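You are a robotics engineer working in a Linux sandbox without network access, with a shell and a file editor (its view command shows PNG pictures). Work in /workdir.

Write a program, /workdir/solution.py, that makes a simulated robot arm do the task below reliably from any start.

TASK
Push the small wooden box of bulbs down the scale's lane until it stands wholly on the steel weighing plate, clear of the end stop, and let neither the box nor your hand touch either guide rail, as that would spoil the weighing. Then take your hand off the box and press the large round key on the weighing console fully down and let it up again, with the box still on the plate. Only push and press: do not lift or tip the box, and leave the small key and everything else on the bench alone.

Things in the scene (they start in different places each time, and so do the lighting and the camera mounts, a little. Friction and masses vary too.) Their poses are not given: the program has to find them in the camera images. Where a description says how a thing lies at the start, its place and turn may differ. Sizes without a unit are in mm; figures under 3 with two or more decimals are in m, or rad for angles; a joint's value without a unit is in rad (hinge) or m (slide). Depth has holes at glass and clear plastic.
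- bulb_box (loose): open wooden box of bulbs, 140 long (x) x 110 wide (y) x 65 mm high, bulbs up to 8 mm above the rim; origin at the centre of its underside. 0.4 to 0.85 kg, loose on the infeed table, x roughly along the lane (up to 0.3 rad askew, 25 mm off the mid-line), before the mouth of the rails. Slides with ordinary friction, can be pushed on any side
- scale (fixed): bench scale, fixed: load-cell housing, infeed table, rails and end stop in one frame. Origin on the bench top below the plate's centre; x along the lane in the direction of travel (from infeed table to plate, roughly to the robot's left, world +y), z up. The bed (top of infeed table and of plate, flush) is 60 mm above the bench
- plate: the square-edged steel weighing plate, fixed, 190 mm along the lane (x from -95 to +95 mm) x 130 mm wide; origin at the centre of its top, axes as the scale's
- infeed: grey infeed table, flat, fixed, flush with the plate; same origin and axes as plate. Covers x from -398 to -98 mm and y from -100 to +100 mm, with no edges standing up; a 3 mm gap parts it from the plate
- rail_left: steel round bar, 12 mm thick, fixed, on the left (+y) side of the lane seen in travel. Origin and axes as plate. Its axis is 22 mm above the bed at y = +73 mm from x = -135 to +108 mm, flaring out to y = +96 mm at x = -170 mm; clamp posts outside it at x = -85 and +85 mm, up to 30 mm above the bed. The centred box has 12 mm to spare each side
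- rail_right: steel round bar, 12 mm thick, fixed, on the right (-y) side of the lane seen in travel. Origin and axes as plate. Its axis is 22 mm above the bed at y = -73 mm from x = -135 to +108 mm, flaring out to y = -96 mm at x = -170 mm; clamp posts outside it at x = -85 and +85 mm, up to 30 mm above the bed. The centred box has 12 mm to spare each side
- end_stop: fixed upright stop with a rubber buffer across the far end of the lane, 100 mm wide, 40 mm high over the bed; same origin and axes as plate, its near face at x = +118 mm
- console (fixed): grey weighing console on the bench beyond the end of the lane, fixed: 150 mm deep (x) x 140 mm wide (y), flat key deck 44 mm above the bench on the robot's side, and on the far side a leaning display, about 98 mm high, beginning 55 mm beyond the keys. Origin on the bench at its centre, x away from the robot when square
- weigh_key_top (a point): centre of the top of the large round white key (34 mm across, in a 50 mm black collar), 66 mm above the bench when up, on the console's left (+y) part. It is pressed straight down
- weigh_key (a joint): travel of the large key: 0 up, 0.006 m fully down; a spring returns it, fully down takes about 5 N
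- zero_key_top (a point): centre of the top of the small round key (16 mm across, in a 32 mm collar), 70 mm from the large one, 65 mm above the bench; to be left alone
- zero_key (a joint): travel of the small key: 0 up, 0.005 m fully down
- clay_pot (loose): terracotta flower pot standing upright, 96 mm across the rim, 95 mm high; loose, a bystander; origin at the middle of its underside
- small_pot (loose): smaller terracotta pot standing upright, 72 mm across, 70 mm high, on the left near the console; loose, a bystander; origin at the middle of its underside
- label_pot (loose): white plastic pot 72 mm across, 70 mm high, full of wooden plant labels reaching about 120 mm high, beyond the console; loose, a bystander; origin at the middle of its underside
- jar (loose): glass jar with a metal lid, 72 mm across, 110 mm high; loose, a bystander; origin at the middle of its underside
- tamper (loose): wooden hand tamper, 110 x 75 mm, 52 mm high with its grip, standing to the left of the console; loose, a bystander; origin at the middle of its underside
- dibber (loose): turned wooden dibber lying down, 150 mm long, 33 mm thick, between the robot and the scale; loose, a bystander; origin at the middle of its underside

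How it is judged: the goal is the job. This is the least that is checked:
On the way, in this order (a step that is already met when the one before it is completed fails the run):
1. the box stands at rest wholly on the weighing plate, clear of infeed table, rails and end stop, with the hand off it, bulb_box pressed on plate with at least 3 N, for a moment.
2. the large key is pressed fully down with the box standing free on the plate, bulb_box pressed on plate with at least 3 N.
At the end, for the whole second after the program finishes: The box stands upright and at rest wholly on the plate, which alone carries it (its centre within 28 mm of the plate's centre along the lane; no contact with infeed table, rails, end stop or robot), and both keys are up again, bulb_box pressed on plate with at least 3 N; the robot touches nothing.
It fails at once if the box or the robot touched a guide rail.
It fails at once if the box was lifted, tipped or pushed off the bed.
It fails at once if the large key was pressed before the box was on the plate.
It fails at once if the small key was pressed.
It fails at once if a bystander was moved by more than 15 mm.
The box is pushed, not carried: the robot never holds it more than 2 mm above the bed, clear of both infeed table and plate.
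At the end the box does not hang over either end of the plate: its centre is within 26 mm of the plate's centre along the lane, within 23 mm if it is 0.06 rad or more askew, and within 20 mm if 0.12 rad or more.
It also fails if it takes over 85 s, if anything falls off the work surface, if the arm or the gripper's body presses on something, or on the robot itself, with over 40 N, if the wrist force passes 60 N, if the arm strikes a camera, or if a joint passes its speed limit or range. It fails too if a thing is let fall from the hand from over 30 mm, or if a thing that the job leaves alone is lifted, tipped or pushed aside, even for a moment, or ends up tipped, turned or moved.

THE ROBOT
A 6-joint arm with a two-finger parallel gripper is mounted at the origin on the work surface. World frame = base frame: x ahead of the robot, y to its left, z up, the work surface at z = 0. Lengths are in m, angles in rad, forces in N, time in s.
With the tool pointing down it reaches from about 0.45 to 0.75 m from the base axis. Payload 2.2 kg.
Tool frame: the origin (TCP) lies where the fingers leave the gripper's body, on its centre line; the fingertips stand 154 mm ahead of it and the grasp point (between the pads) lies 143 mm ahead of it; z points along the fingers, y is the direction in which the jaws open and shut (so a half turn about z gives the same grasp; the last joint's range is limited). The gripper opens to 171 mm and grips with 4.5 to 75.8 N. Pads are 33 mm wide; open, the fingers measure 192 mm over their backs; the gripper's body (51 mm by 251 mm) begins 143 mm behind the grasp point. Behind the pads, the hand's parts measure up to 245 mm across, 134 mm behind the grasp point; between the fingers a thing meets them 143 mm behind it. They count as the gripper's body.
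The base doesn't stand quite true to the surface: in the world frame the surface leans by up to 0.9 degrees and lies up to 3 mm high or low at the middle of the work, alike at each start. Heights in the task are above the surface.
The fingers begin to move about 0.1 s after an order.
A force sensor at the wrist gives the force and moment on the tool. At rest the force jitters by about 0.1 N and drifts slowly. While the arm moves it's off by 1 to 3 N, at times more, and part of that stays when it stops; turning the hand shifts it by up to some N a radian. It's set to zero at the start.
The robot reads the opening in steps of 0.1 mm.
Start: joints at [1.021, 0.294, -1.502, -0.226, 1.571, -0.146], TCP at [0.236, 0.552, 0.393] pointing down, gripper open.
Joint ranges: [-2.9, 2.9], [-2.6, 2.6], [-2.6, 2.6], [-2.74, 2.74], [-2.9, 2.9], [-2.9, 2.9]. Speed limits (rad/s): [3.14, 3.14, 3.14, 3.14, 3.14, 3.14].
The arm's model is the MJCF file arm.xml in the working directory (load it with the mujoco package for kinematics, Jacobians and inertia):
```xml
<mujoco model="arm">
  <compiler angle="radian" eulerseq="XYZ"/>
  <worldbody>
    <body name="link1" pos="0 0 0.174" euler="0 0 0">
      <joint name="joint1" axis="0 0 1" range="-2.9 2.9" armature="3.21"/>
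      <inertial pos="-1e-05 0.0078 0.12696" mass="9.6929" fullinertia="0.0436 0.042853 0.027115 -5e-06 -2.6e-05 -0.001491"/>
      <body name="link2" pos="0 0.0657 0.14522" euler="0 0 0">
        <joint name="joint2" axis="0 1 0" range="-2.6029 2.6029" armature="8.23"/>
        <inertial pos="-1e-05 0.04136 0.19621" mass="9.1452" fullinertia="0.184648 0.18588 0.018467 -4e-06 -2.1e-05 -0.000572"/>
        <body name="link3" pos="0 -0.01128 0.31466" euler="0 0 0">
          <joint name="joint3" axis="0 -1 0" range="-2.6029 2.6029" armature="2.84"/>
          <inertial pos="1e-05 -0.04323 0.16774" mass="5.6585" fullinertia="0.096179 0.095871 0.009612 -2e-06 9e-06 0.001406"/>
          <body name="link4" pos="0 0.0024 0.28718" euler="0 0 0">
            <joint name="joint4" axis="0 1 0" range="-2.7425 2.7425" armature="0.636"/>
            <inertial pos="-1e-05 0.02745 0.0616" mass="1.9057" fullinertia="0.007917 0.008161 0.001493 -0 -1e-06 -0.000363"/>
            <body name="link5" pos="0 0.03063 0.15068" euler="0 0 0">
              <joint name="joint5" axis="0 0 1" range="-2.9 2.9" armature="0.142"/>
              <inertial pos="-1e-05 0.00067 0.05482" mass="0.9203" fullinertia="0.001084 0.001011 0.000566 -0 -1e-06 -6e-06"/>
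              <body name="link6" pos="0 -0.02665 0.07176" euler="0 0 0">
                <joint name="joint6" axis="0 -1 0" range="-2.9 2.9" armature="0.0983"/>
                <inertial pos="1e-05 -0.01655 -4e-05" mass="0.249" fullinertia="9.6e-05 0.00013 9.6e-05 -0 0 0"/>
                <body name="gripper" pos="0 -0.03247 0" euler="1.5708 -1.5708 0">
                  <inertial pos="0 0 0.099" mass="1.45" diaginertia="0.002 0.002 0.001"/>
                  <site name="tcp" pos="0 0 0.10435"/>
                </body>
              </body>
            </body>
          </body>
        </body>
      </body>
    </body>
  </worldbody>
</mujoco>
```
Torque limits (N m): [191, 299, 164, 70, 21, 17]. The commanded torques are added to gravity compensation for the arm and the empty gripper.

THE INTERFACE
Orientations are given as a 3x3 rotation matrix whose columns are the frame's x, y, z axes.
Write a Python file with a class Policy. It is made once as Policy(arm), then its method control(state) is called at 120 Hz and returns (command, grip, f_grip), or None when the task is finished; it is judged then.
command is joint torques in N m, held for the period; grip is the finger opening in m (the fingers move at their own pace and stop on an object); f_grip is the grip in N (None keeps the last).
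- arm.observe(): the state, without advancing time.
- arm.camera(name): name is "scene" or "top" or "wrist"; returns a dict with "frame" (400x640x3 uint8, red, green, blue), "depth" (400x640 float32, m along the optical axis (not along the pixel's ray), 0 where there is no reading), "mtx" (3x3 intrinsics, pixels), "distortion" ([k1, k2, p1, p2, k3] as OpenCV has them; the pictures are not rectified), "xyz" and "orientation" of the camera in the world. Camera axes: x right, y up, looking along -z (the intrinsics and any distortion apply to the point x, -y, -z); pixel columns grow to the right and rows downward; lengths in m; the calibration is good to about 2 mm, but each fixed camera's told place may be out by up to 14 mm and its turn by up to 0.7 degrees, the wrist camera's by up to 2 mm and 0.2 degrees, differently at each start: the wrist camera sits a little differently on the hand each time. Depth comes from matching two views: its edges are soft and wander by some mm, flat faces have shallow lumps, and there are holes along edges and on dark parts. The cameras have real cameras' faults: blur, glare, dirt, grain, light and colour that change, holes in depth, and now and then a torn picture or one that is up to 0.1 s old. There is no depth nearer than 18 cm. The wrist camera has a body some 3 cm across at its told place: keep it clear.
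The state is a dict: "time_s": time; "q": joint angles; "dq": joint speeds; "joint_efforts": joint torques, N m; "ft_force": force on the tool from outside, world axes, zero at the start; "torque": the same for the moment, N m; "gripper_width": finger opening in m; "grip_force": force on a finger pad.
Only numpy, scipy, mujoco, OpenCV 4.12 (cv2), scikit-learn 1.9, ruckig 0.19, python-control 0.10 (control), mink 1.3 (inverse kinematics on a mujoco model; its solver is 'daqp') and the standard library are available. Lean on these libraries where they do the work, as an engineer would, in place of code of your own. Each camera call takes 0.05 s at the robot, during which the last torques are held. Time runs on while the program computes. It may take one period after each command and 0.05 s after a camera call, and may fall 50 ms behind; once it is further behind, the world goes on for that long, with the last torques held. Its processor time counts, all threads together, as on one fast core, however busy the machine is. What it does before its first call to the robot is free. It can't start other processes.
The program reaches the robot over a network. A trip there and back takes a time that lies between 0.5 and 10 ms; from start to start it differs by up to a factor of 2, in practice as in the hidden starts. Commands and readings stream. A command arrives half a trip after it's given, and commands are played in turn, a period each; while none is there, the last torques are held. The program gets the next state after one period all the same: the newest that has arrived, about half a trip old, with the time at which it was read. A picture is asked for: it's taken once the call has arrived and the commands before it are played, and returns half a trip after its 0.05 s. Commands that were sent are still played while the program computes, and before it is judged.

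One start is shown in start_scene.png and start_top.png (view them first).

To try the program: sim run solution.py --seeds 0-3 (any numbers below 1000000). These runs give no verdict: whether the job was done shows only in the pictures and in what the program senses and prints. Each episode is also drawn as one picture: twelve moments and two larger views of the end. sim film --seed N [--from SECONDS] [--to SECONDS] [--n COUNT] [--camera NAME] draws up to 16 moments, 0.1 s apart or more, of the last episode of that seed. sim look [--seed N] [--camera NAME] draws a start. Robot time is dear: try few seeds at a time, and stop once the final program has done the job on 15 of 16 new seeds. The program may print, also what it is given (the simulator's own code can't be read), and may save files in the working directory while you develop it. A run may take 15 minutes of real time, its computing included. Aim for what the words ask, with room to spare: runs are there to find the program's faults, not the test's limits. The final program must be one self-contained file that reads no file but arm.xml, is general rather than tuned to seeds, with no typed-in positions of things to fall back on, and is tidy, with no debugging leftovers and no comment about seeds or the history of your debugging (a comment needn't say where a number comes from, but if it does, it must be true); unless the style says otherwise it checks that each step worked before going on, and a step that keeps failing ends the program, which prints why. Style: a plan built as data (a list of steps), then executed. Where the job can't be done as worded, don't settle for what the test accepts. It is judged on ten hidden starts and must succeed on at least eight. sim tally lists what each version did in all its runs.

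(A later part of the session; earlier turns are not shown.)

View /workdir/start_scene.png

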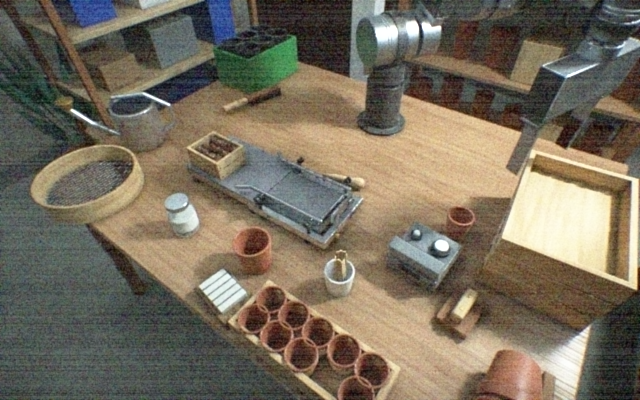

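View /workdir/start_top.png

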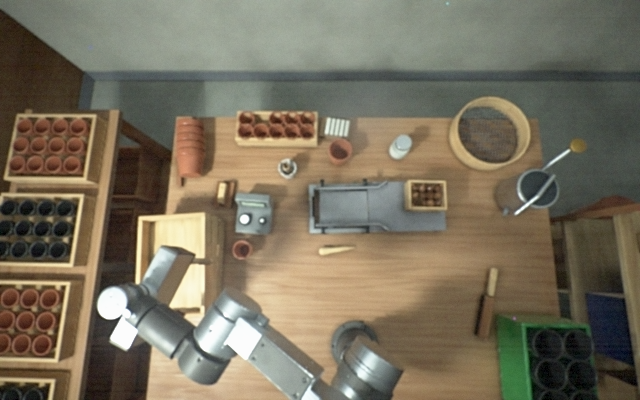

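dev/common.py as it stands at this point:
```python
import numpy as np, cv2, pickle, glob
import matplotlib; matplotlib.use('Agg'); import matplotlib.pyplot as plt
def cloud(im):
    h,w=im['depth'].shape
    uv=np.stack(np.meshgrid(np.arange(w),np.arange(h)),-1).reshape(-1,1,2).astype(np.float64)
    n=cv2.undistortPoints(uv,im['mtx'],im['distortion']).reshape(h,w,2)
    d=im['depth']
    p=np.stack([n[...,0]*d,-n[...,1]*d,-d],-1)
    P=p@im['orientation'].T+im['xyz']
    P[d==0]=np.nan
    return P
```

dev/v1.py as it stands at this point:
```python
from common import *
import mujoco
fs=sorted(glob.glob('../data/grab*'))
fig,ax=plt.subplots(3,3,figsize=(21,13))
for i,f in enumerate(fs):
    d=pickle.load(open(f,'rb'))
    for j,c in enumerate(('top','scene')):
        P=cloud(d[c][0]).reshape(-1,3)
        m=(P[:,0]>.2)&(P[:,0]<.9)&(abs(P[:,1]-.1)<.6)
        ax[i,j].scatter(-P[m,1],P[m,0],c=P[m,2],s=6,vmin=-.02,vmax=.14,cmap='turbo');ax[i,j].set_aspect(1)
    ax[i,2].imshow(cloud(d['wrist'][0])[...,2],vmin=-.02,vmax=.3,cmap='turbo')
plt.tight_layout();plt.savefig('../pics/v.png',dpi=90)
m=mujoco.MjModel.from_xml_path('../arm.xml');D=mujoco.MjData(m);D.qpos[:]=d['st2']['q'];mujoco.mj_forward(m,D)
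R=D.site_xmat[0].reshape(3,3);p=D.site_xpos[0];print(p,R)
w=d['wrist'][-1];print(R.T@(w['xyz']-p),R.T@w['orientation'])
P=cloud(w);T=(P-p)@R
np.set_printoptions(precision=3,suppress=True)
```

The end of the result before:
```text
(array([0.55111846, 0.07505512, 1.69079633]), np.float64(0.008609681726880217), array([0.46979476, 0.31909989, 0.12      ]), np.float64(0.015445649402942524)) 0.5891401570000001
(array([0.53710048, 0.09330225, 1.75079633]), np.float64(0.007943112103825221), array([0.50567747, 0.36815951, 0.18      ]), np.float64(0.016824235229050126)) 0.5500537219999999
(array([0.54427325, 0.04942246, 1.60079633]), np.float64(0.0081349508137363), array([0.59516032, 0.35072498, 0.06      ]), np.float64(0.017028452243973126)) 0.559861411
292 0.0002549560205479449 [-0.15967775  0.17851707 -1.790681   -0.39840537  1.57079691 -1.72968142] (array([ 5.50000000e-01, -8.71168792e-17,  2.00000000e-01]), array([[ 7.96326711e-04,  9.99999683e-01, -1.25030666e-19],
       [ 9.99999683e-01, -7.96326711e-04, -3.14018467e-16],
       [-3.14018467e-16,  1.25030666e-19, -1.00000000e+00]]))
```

```bash
cd /workdir; (cat dev/base.py; cat <<'E'
import pickle,time
class Policy:
    def __init__(s,arm):
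        s.arm=arm;s.A=Arm();s.g=s.run();s.grip=.171;s.log=[];s.zero=False
    def control(s,st):
        s.st=st
        try: next(s.g)
        except StopIteration: return None
        t=s.A.torque(s.st)
        s.log.append(np.r_[st['time_s'],st['q'],st['dq'],s.A.q,t,st['ft_force'],st['joint_efforts'],st['gripper_width']])
        return t,s.grip,None
    def wait(s,T):
        for _ in range(int(T/DT)): s.A.aim(s.A.p,s.A.R);yield
    def run(s):
        A=s.A;D={}
        D['top']=s.arm.camera('top');sc,e,k,e2=coarse(D['top']);print(sc,e,k,e2);D['coarse']=(sc,k)
        s.st=s.arm.observe();A.start(s.st['q'])
        L=lambda x,y,z:np.r_[sc[:2]+rot2(sc[2])@[x,y],z]
        yield from A.move(np.r_[A.p[:2],.26],A.R)
        for name,p,yaw,g in [('con',np.r_[k[:2],.2],sc[2],.171),('con2',np.r_[k[:2],.14],sc[2],.171),('plate',L(-.02,0,.18),sc[2],.171),('mid',L(-.15,0,.18),sc[2],.171),('box',L(-.28,0,.18),sc[2],.171),('box2',L(-.28,0,.18),sc[2]-np.pi/2,.07)]:
            yield from A.move(p,down(yaw));s.grip=g
            yield from s.wait(.4 if g>.1 else 1.5)
            D[name]=[s.arm.camera('wrist') for _ in range(2)];s.st=s.arm.observe();D[name+'_q']=s.st['q']
        s.grip=0;yield from s.wait(1.2);D['shut']=[s.arm.camera('wrist')];D['shut_q']=s.arm.observe()['q'];D['scene']=s.arm.camera('scene')
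        D['log']=np.array(s.log);fn='data/view_%d.pkl'%(time.time()*1000);pickle.dump(D,open(fn,'wb'));print(fn)
E
) > dev/views.py; sim run dev/views.py --seeds 1-3
```

```text
seed 1: ran (15.3 s, 0.11 s of it while the program computed)
  peaks (forces smoothed over 0.04 s; joint_speed as a share of its limit): {'wrist_N': 3.04, 'joint_speed': 0.38}
  printed:
    [0.53710048 0.09330225 1.75079633] 0.007943112103825221 [0.50567747 0.36815951 0.18      ] 0.016824235229050126
    data/view_1799215306581.pkl
seed 2: ran (15.33 s, 0.19 s of it while the program computed)
  peaks (forces smoothed over 0.04 s; joint_speed as a share of its limit): {'wrist_N': 3.04, 'joint_speed': 0.38}
  printed:
    [0.55111846 0.07505512 1.69079633] 0.008609681726880217 [0.46979476 0.31909989 0.12      ] 0.015445649402942524
    data/view_1799215306264.pkl
seed 3: ran (15.82 s, 0.28 s of it while the program computed)
  peaks (forces smoothed over 0.04 s; joint_speed as a share of its limit): {'wrist_N': 2.98, 'joint_speed': 0.38}
  printed:
    [0.52744254 0.01257309 1.60079633] 0.007938681509409982 [0.52886575 0.37927213 0.24      ] 0.017130583501035582
    data/view_1799215307935.pkl
seed 1 drawn, picture: /workdir/pics/film_6_1.png
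seed 2 drawn, picture: /workdir/pics/film_6_2.png
seed 3 drawn, picture: /workdir/pics/film_6_3.png
3 run
```

```bash
cd /workdir/dev; cat > v2.py <<'E'
from common import *
fs=sorted(glob.glob('../data/view*'))
rows=[]
for n in ('con2','plate','mid','box','box2'):
    rows.append(np.hstack([pickle.load(open(f,'rb'))[n][0]['frame'] for f in fs]))
cv2.imwrite('../pics/v.png',np.vstack(rows)[...,::-1])
d=pickle.load(open(fs[0],'rb'))
fig,ax=plt.subplots(3,2,figsize=(20,19))
for a,n in zip(ax.flat,('con2','plate','mid','box','box2','shut')):
    a.imshow(cloud(d[n][0])[...,2],vmin=.03,vmax=.14 if n!='shut' else .25,cmap='turbo')
plt.tight_layout();plt.savefig('../pics/v2.png',dpi=90)
L=d['log'];fig,ax=plt.subplots(5,1,figsize=(18,14));t=L[:,0]
ax[0].plot(t,L[:,13:19]-1.5/120*L[:,7:13]-L[:,1:7]);ax[0].legend(range(1,7));ax[1].plot(t,L[:,7:13]);ax[2].plot(t,L[:,19:25]);ax[3].plot(t,L[:,25:28]);ax[4].plot(t,L[:,-1])
plt.tight_layout();plt.savefig('../pics/v3.png',dpi=90)
E
python v2.py
```

View /workdir/pics/v.png

View /workdir/pics/v2.png

View /workdir/pics/v3.png

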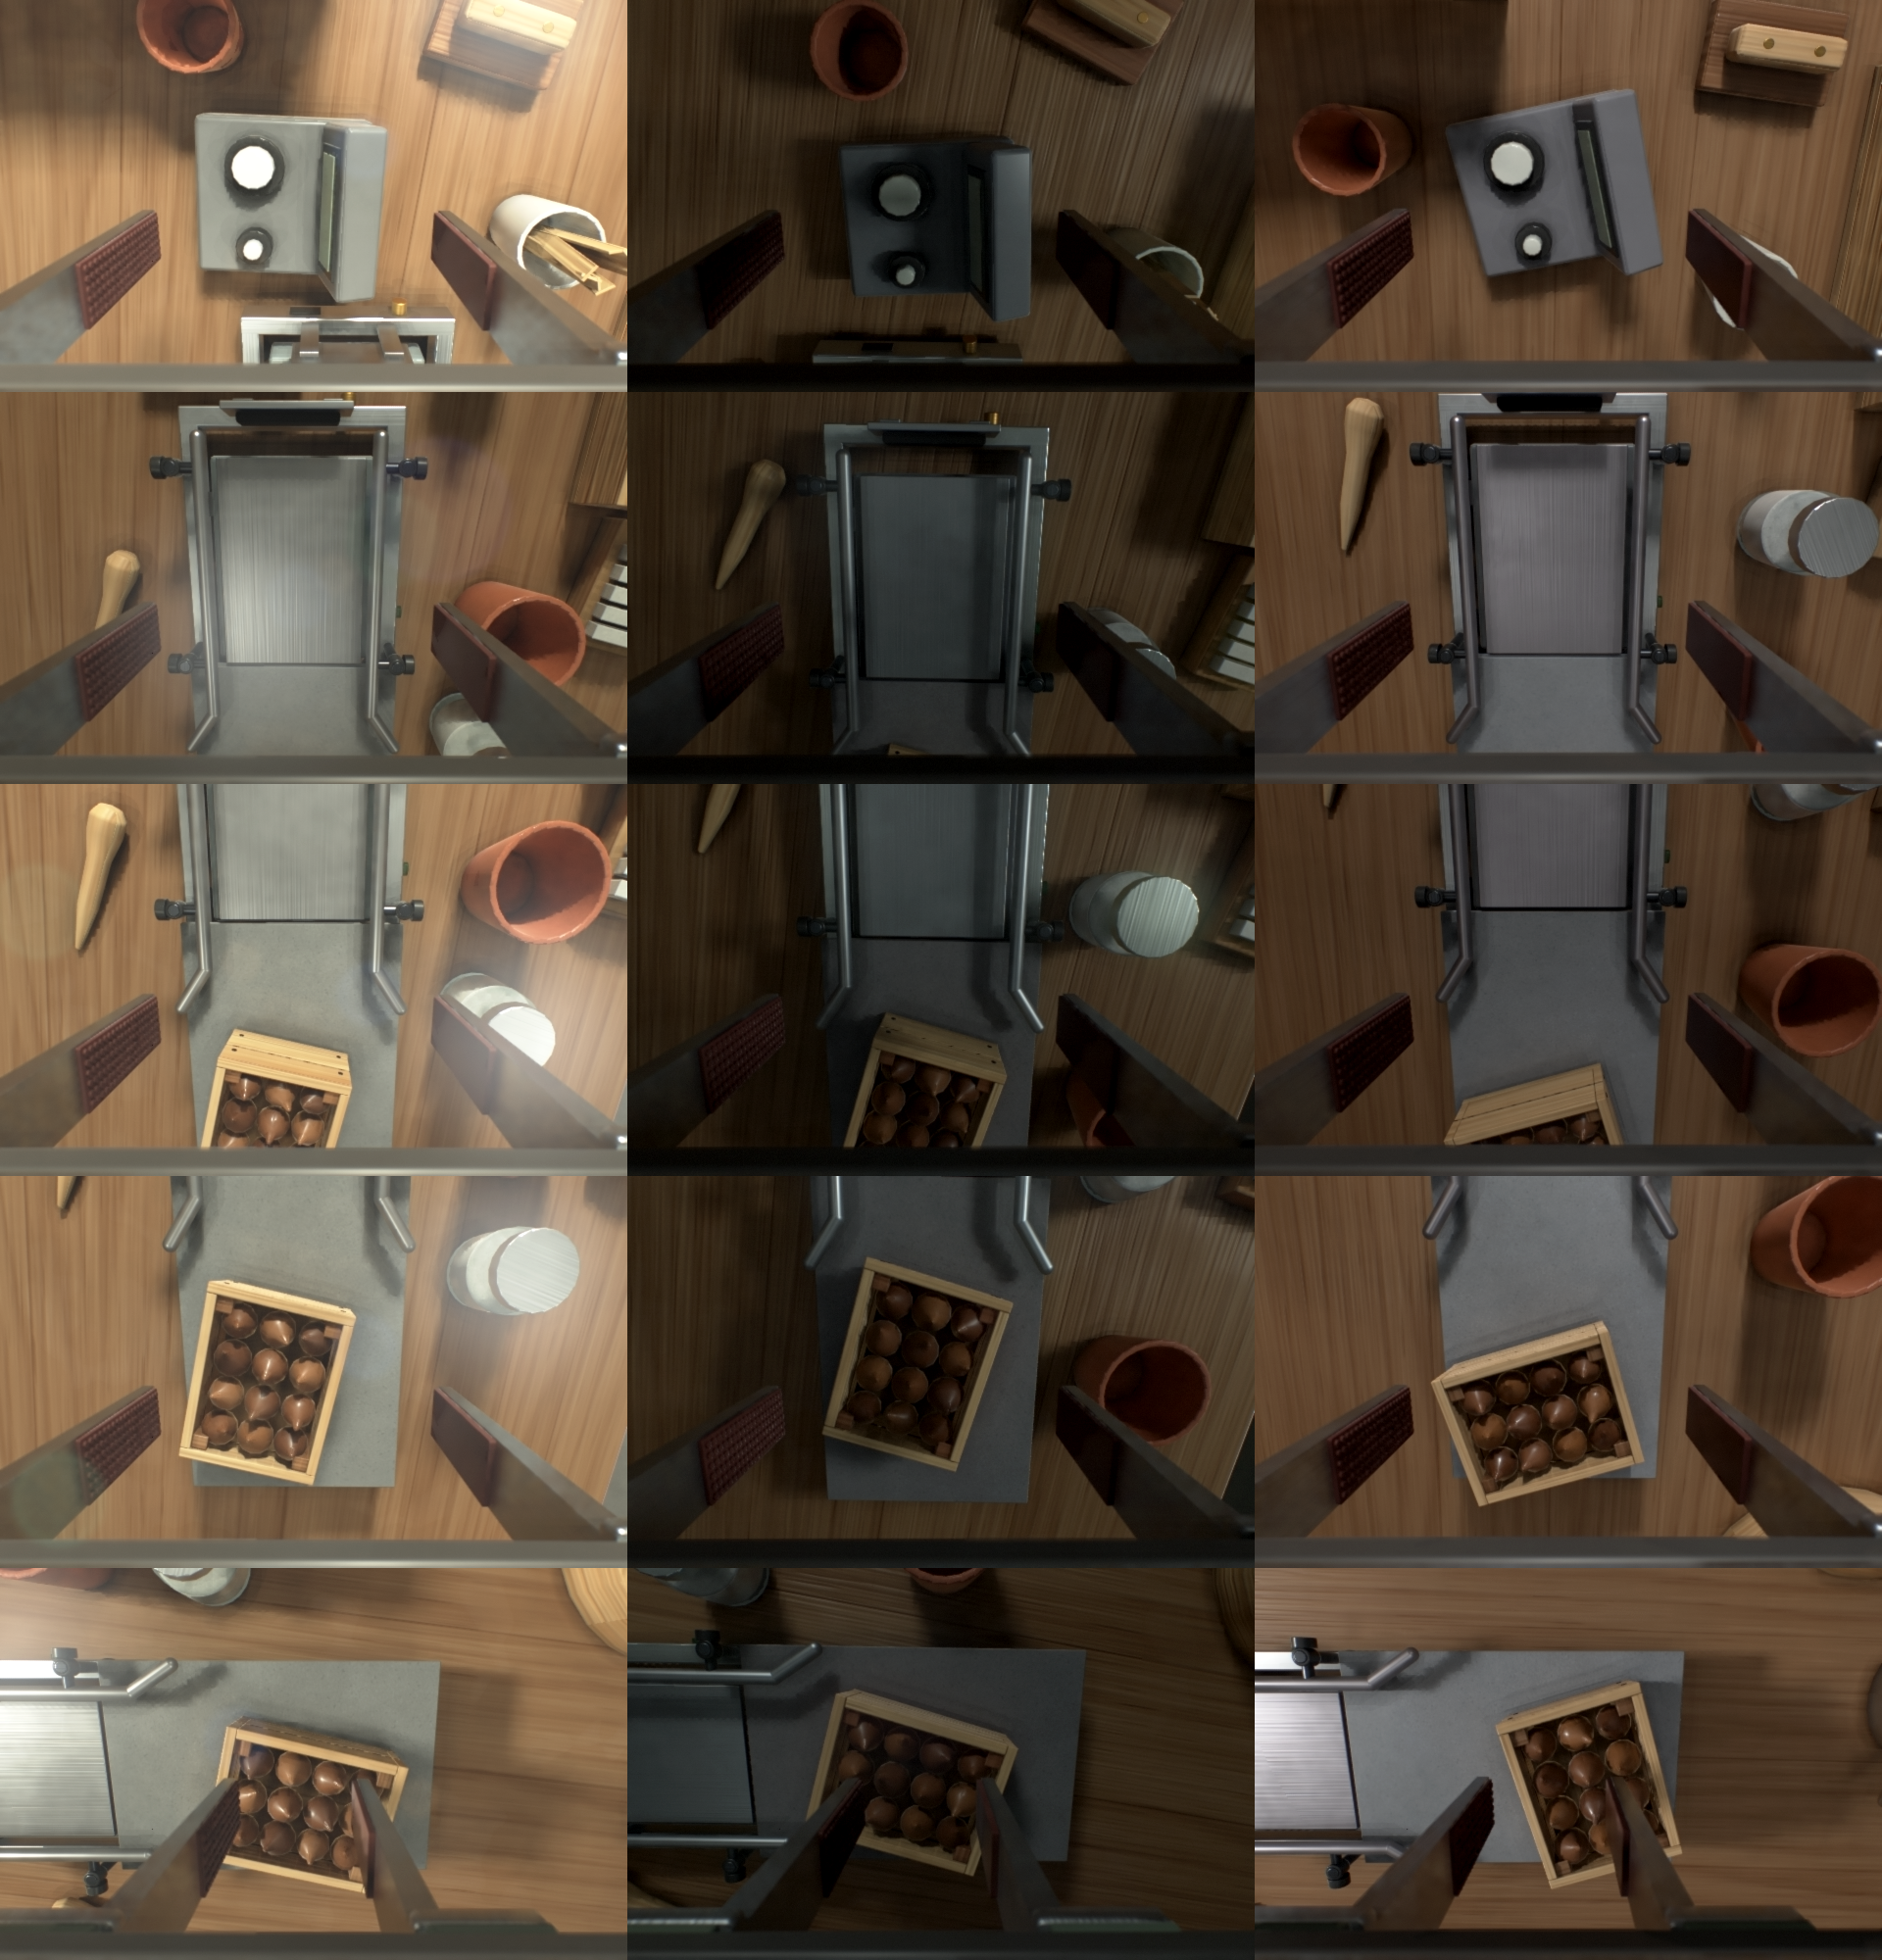

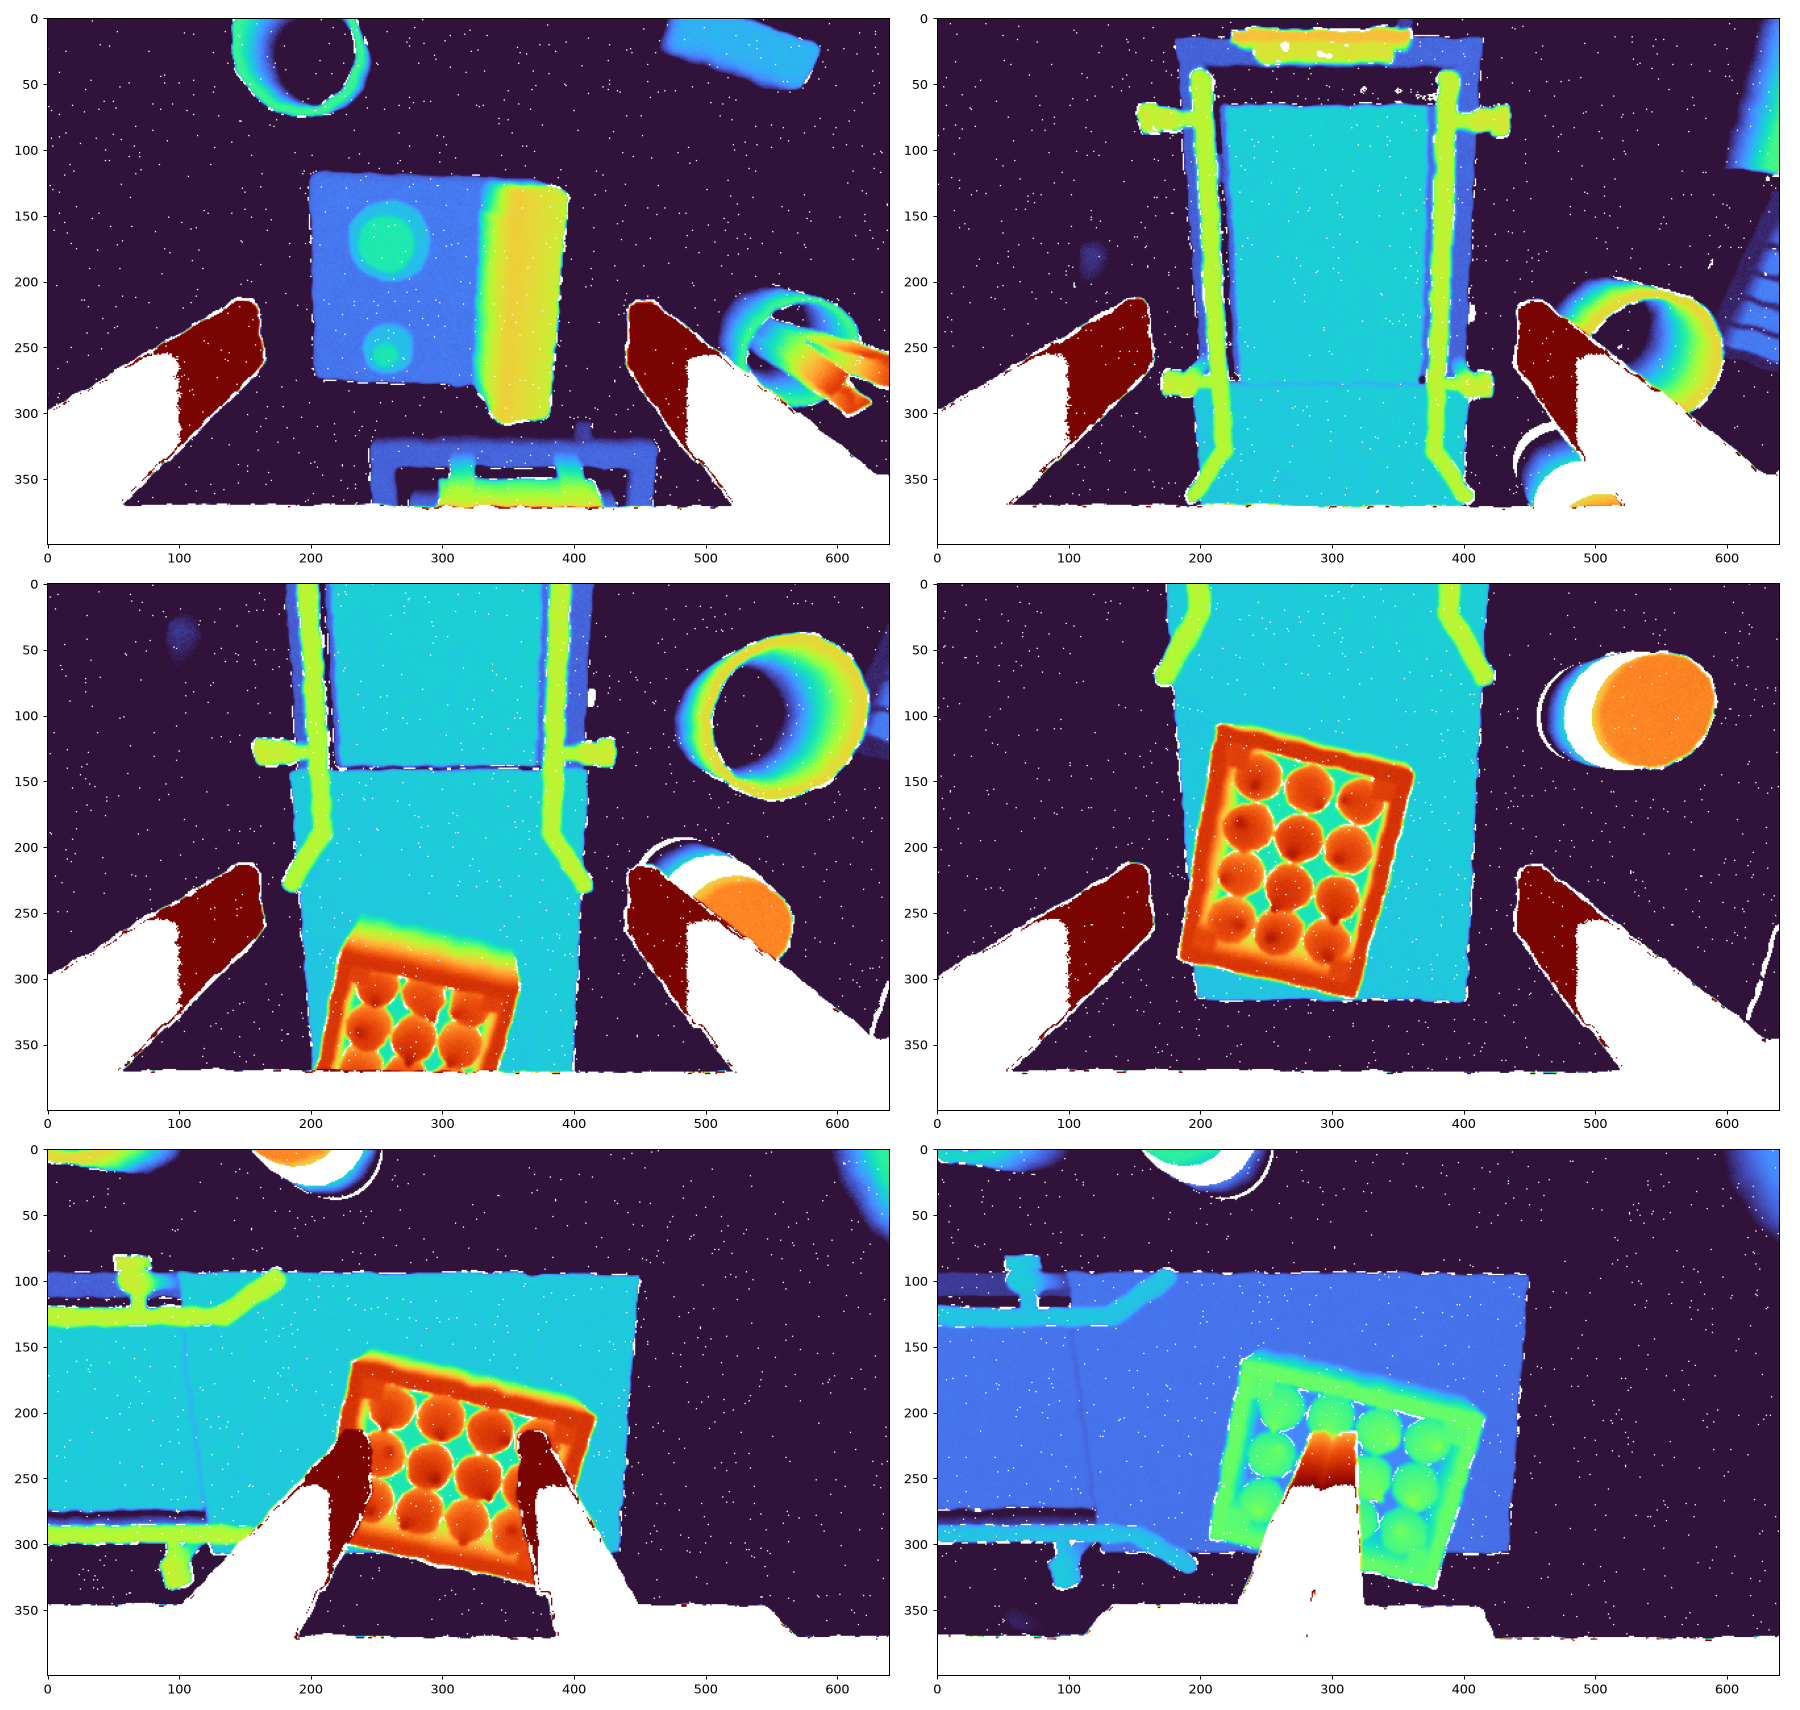

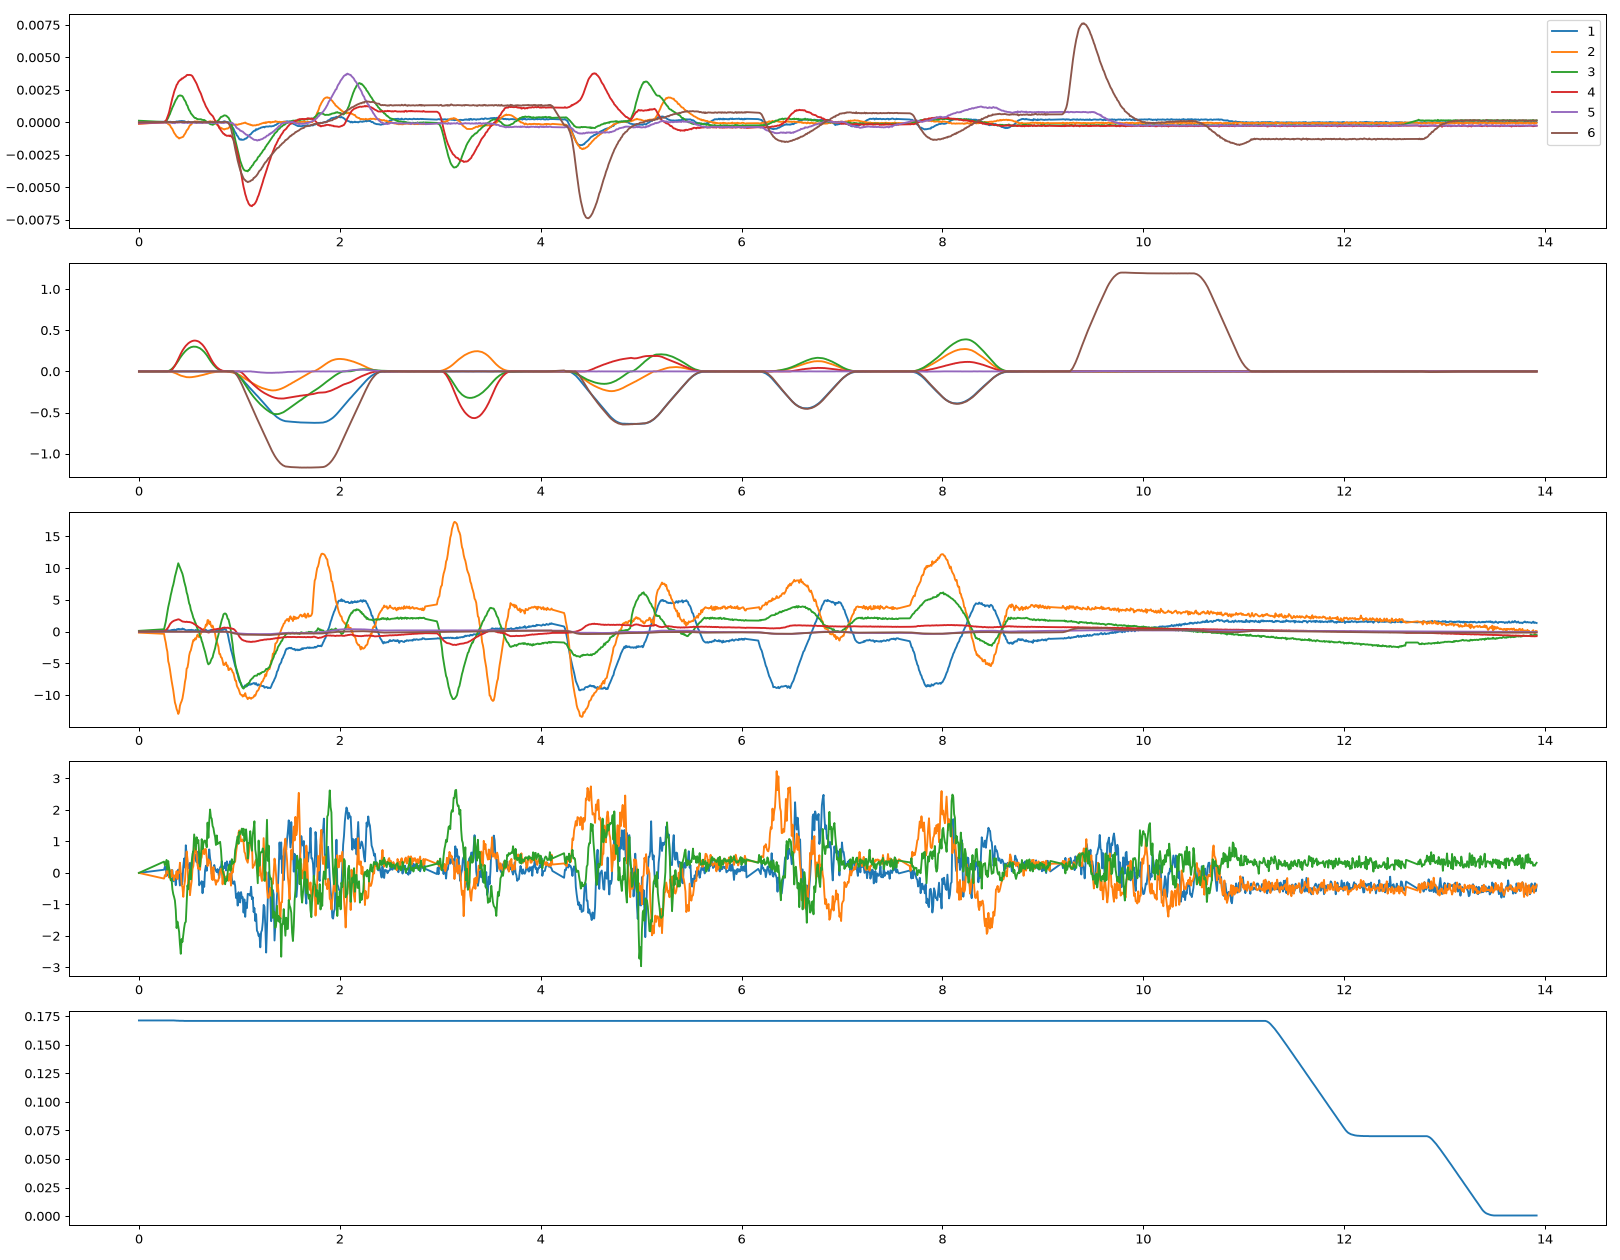

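```bash
cd /workdir; mkdir -p data/looks; for s in $(seq 3 42); do f=$(sim look --seed $s --camera top | awk '{print $2}'); mv $f data/looks/$s.png; done; python - <<'E'
import cv2,numpy as np
T=[]
for s in range(3,43):
    im=cv2.imread(f'data/looks/{s}.png')[110:290,190:490];im=cv2.resize(im,None,fx=1.27,fy=1.27,interpolation=cv2.INTER_CUBIC)
    im=np.clip(im*(120/im.mean()),0,255).astype(np.uint8)
    cv2.putText(im,str(s),(3,18),0,.6,(0,255,255),2);T.append(im)
cv2.imwrite('pics/v.png',np.vstack([np.hstack(T[i:i+5]) for i in range(0,40,5)]))
E
sim tally
```

View /workdir/pics/v.png

```text
version 1, dev/grab.py: 3 runs, on seeds 0-2; peak wrist force 3 N, highest fall 0 mm, largest shift of a thing to be left alone 0 mm
version 2, dev/views.py: 3 runs, on seeds 1-3; peak wrist force 3 N, highest fall 0 mm, largest shift of a thing to be left alone 0 mm
The program as it stands hasn't run.
```

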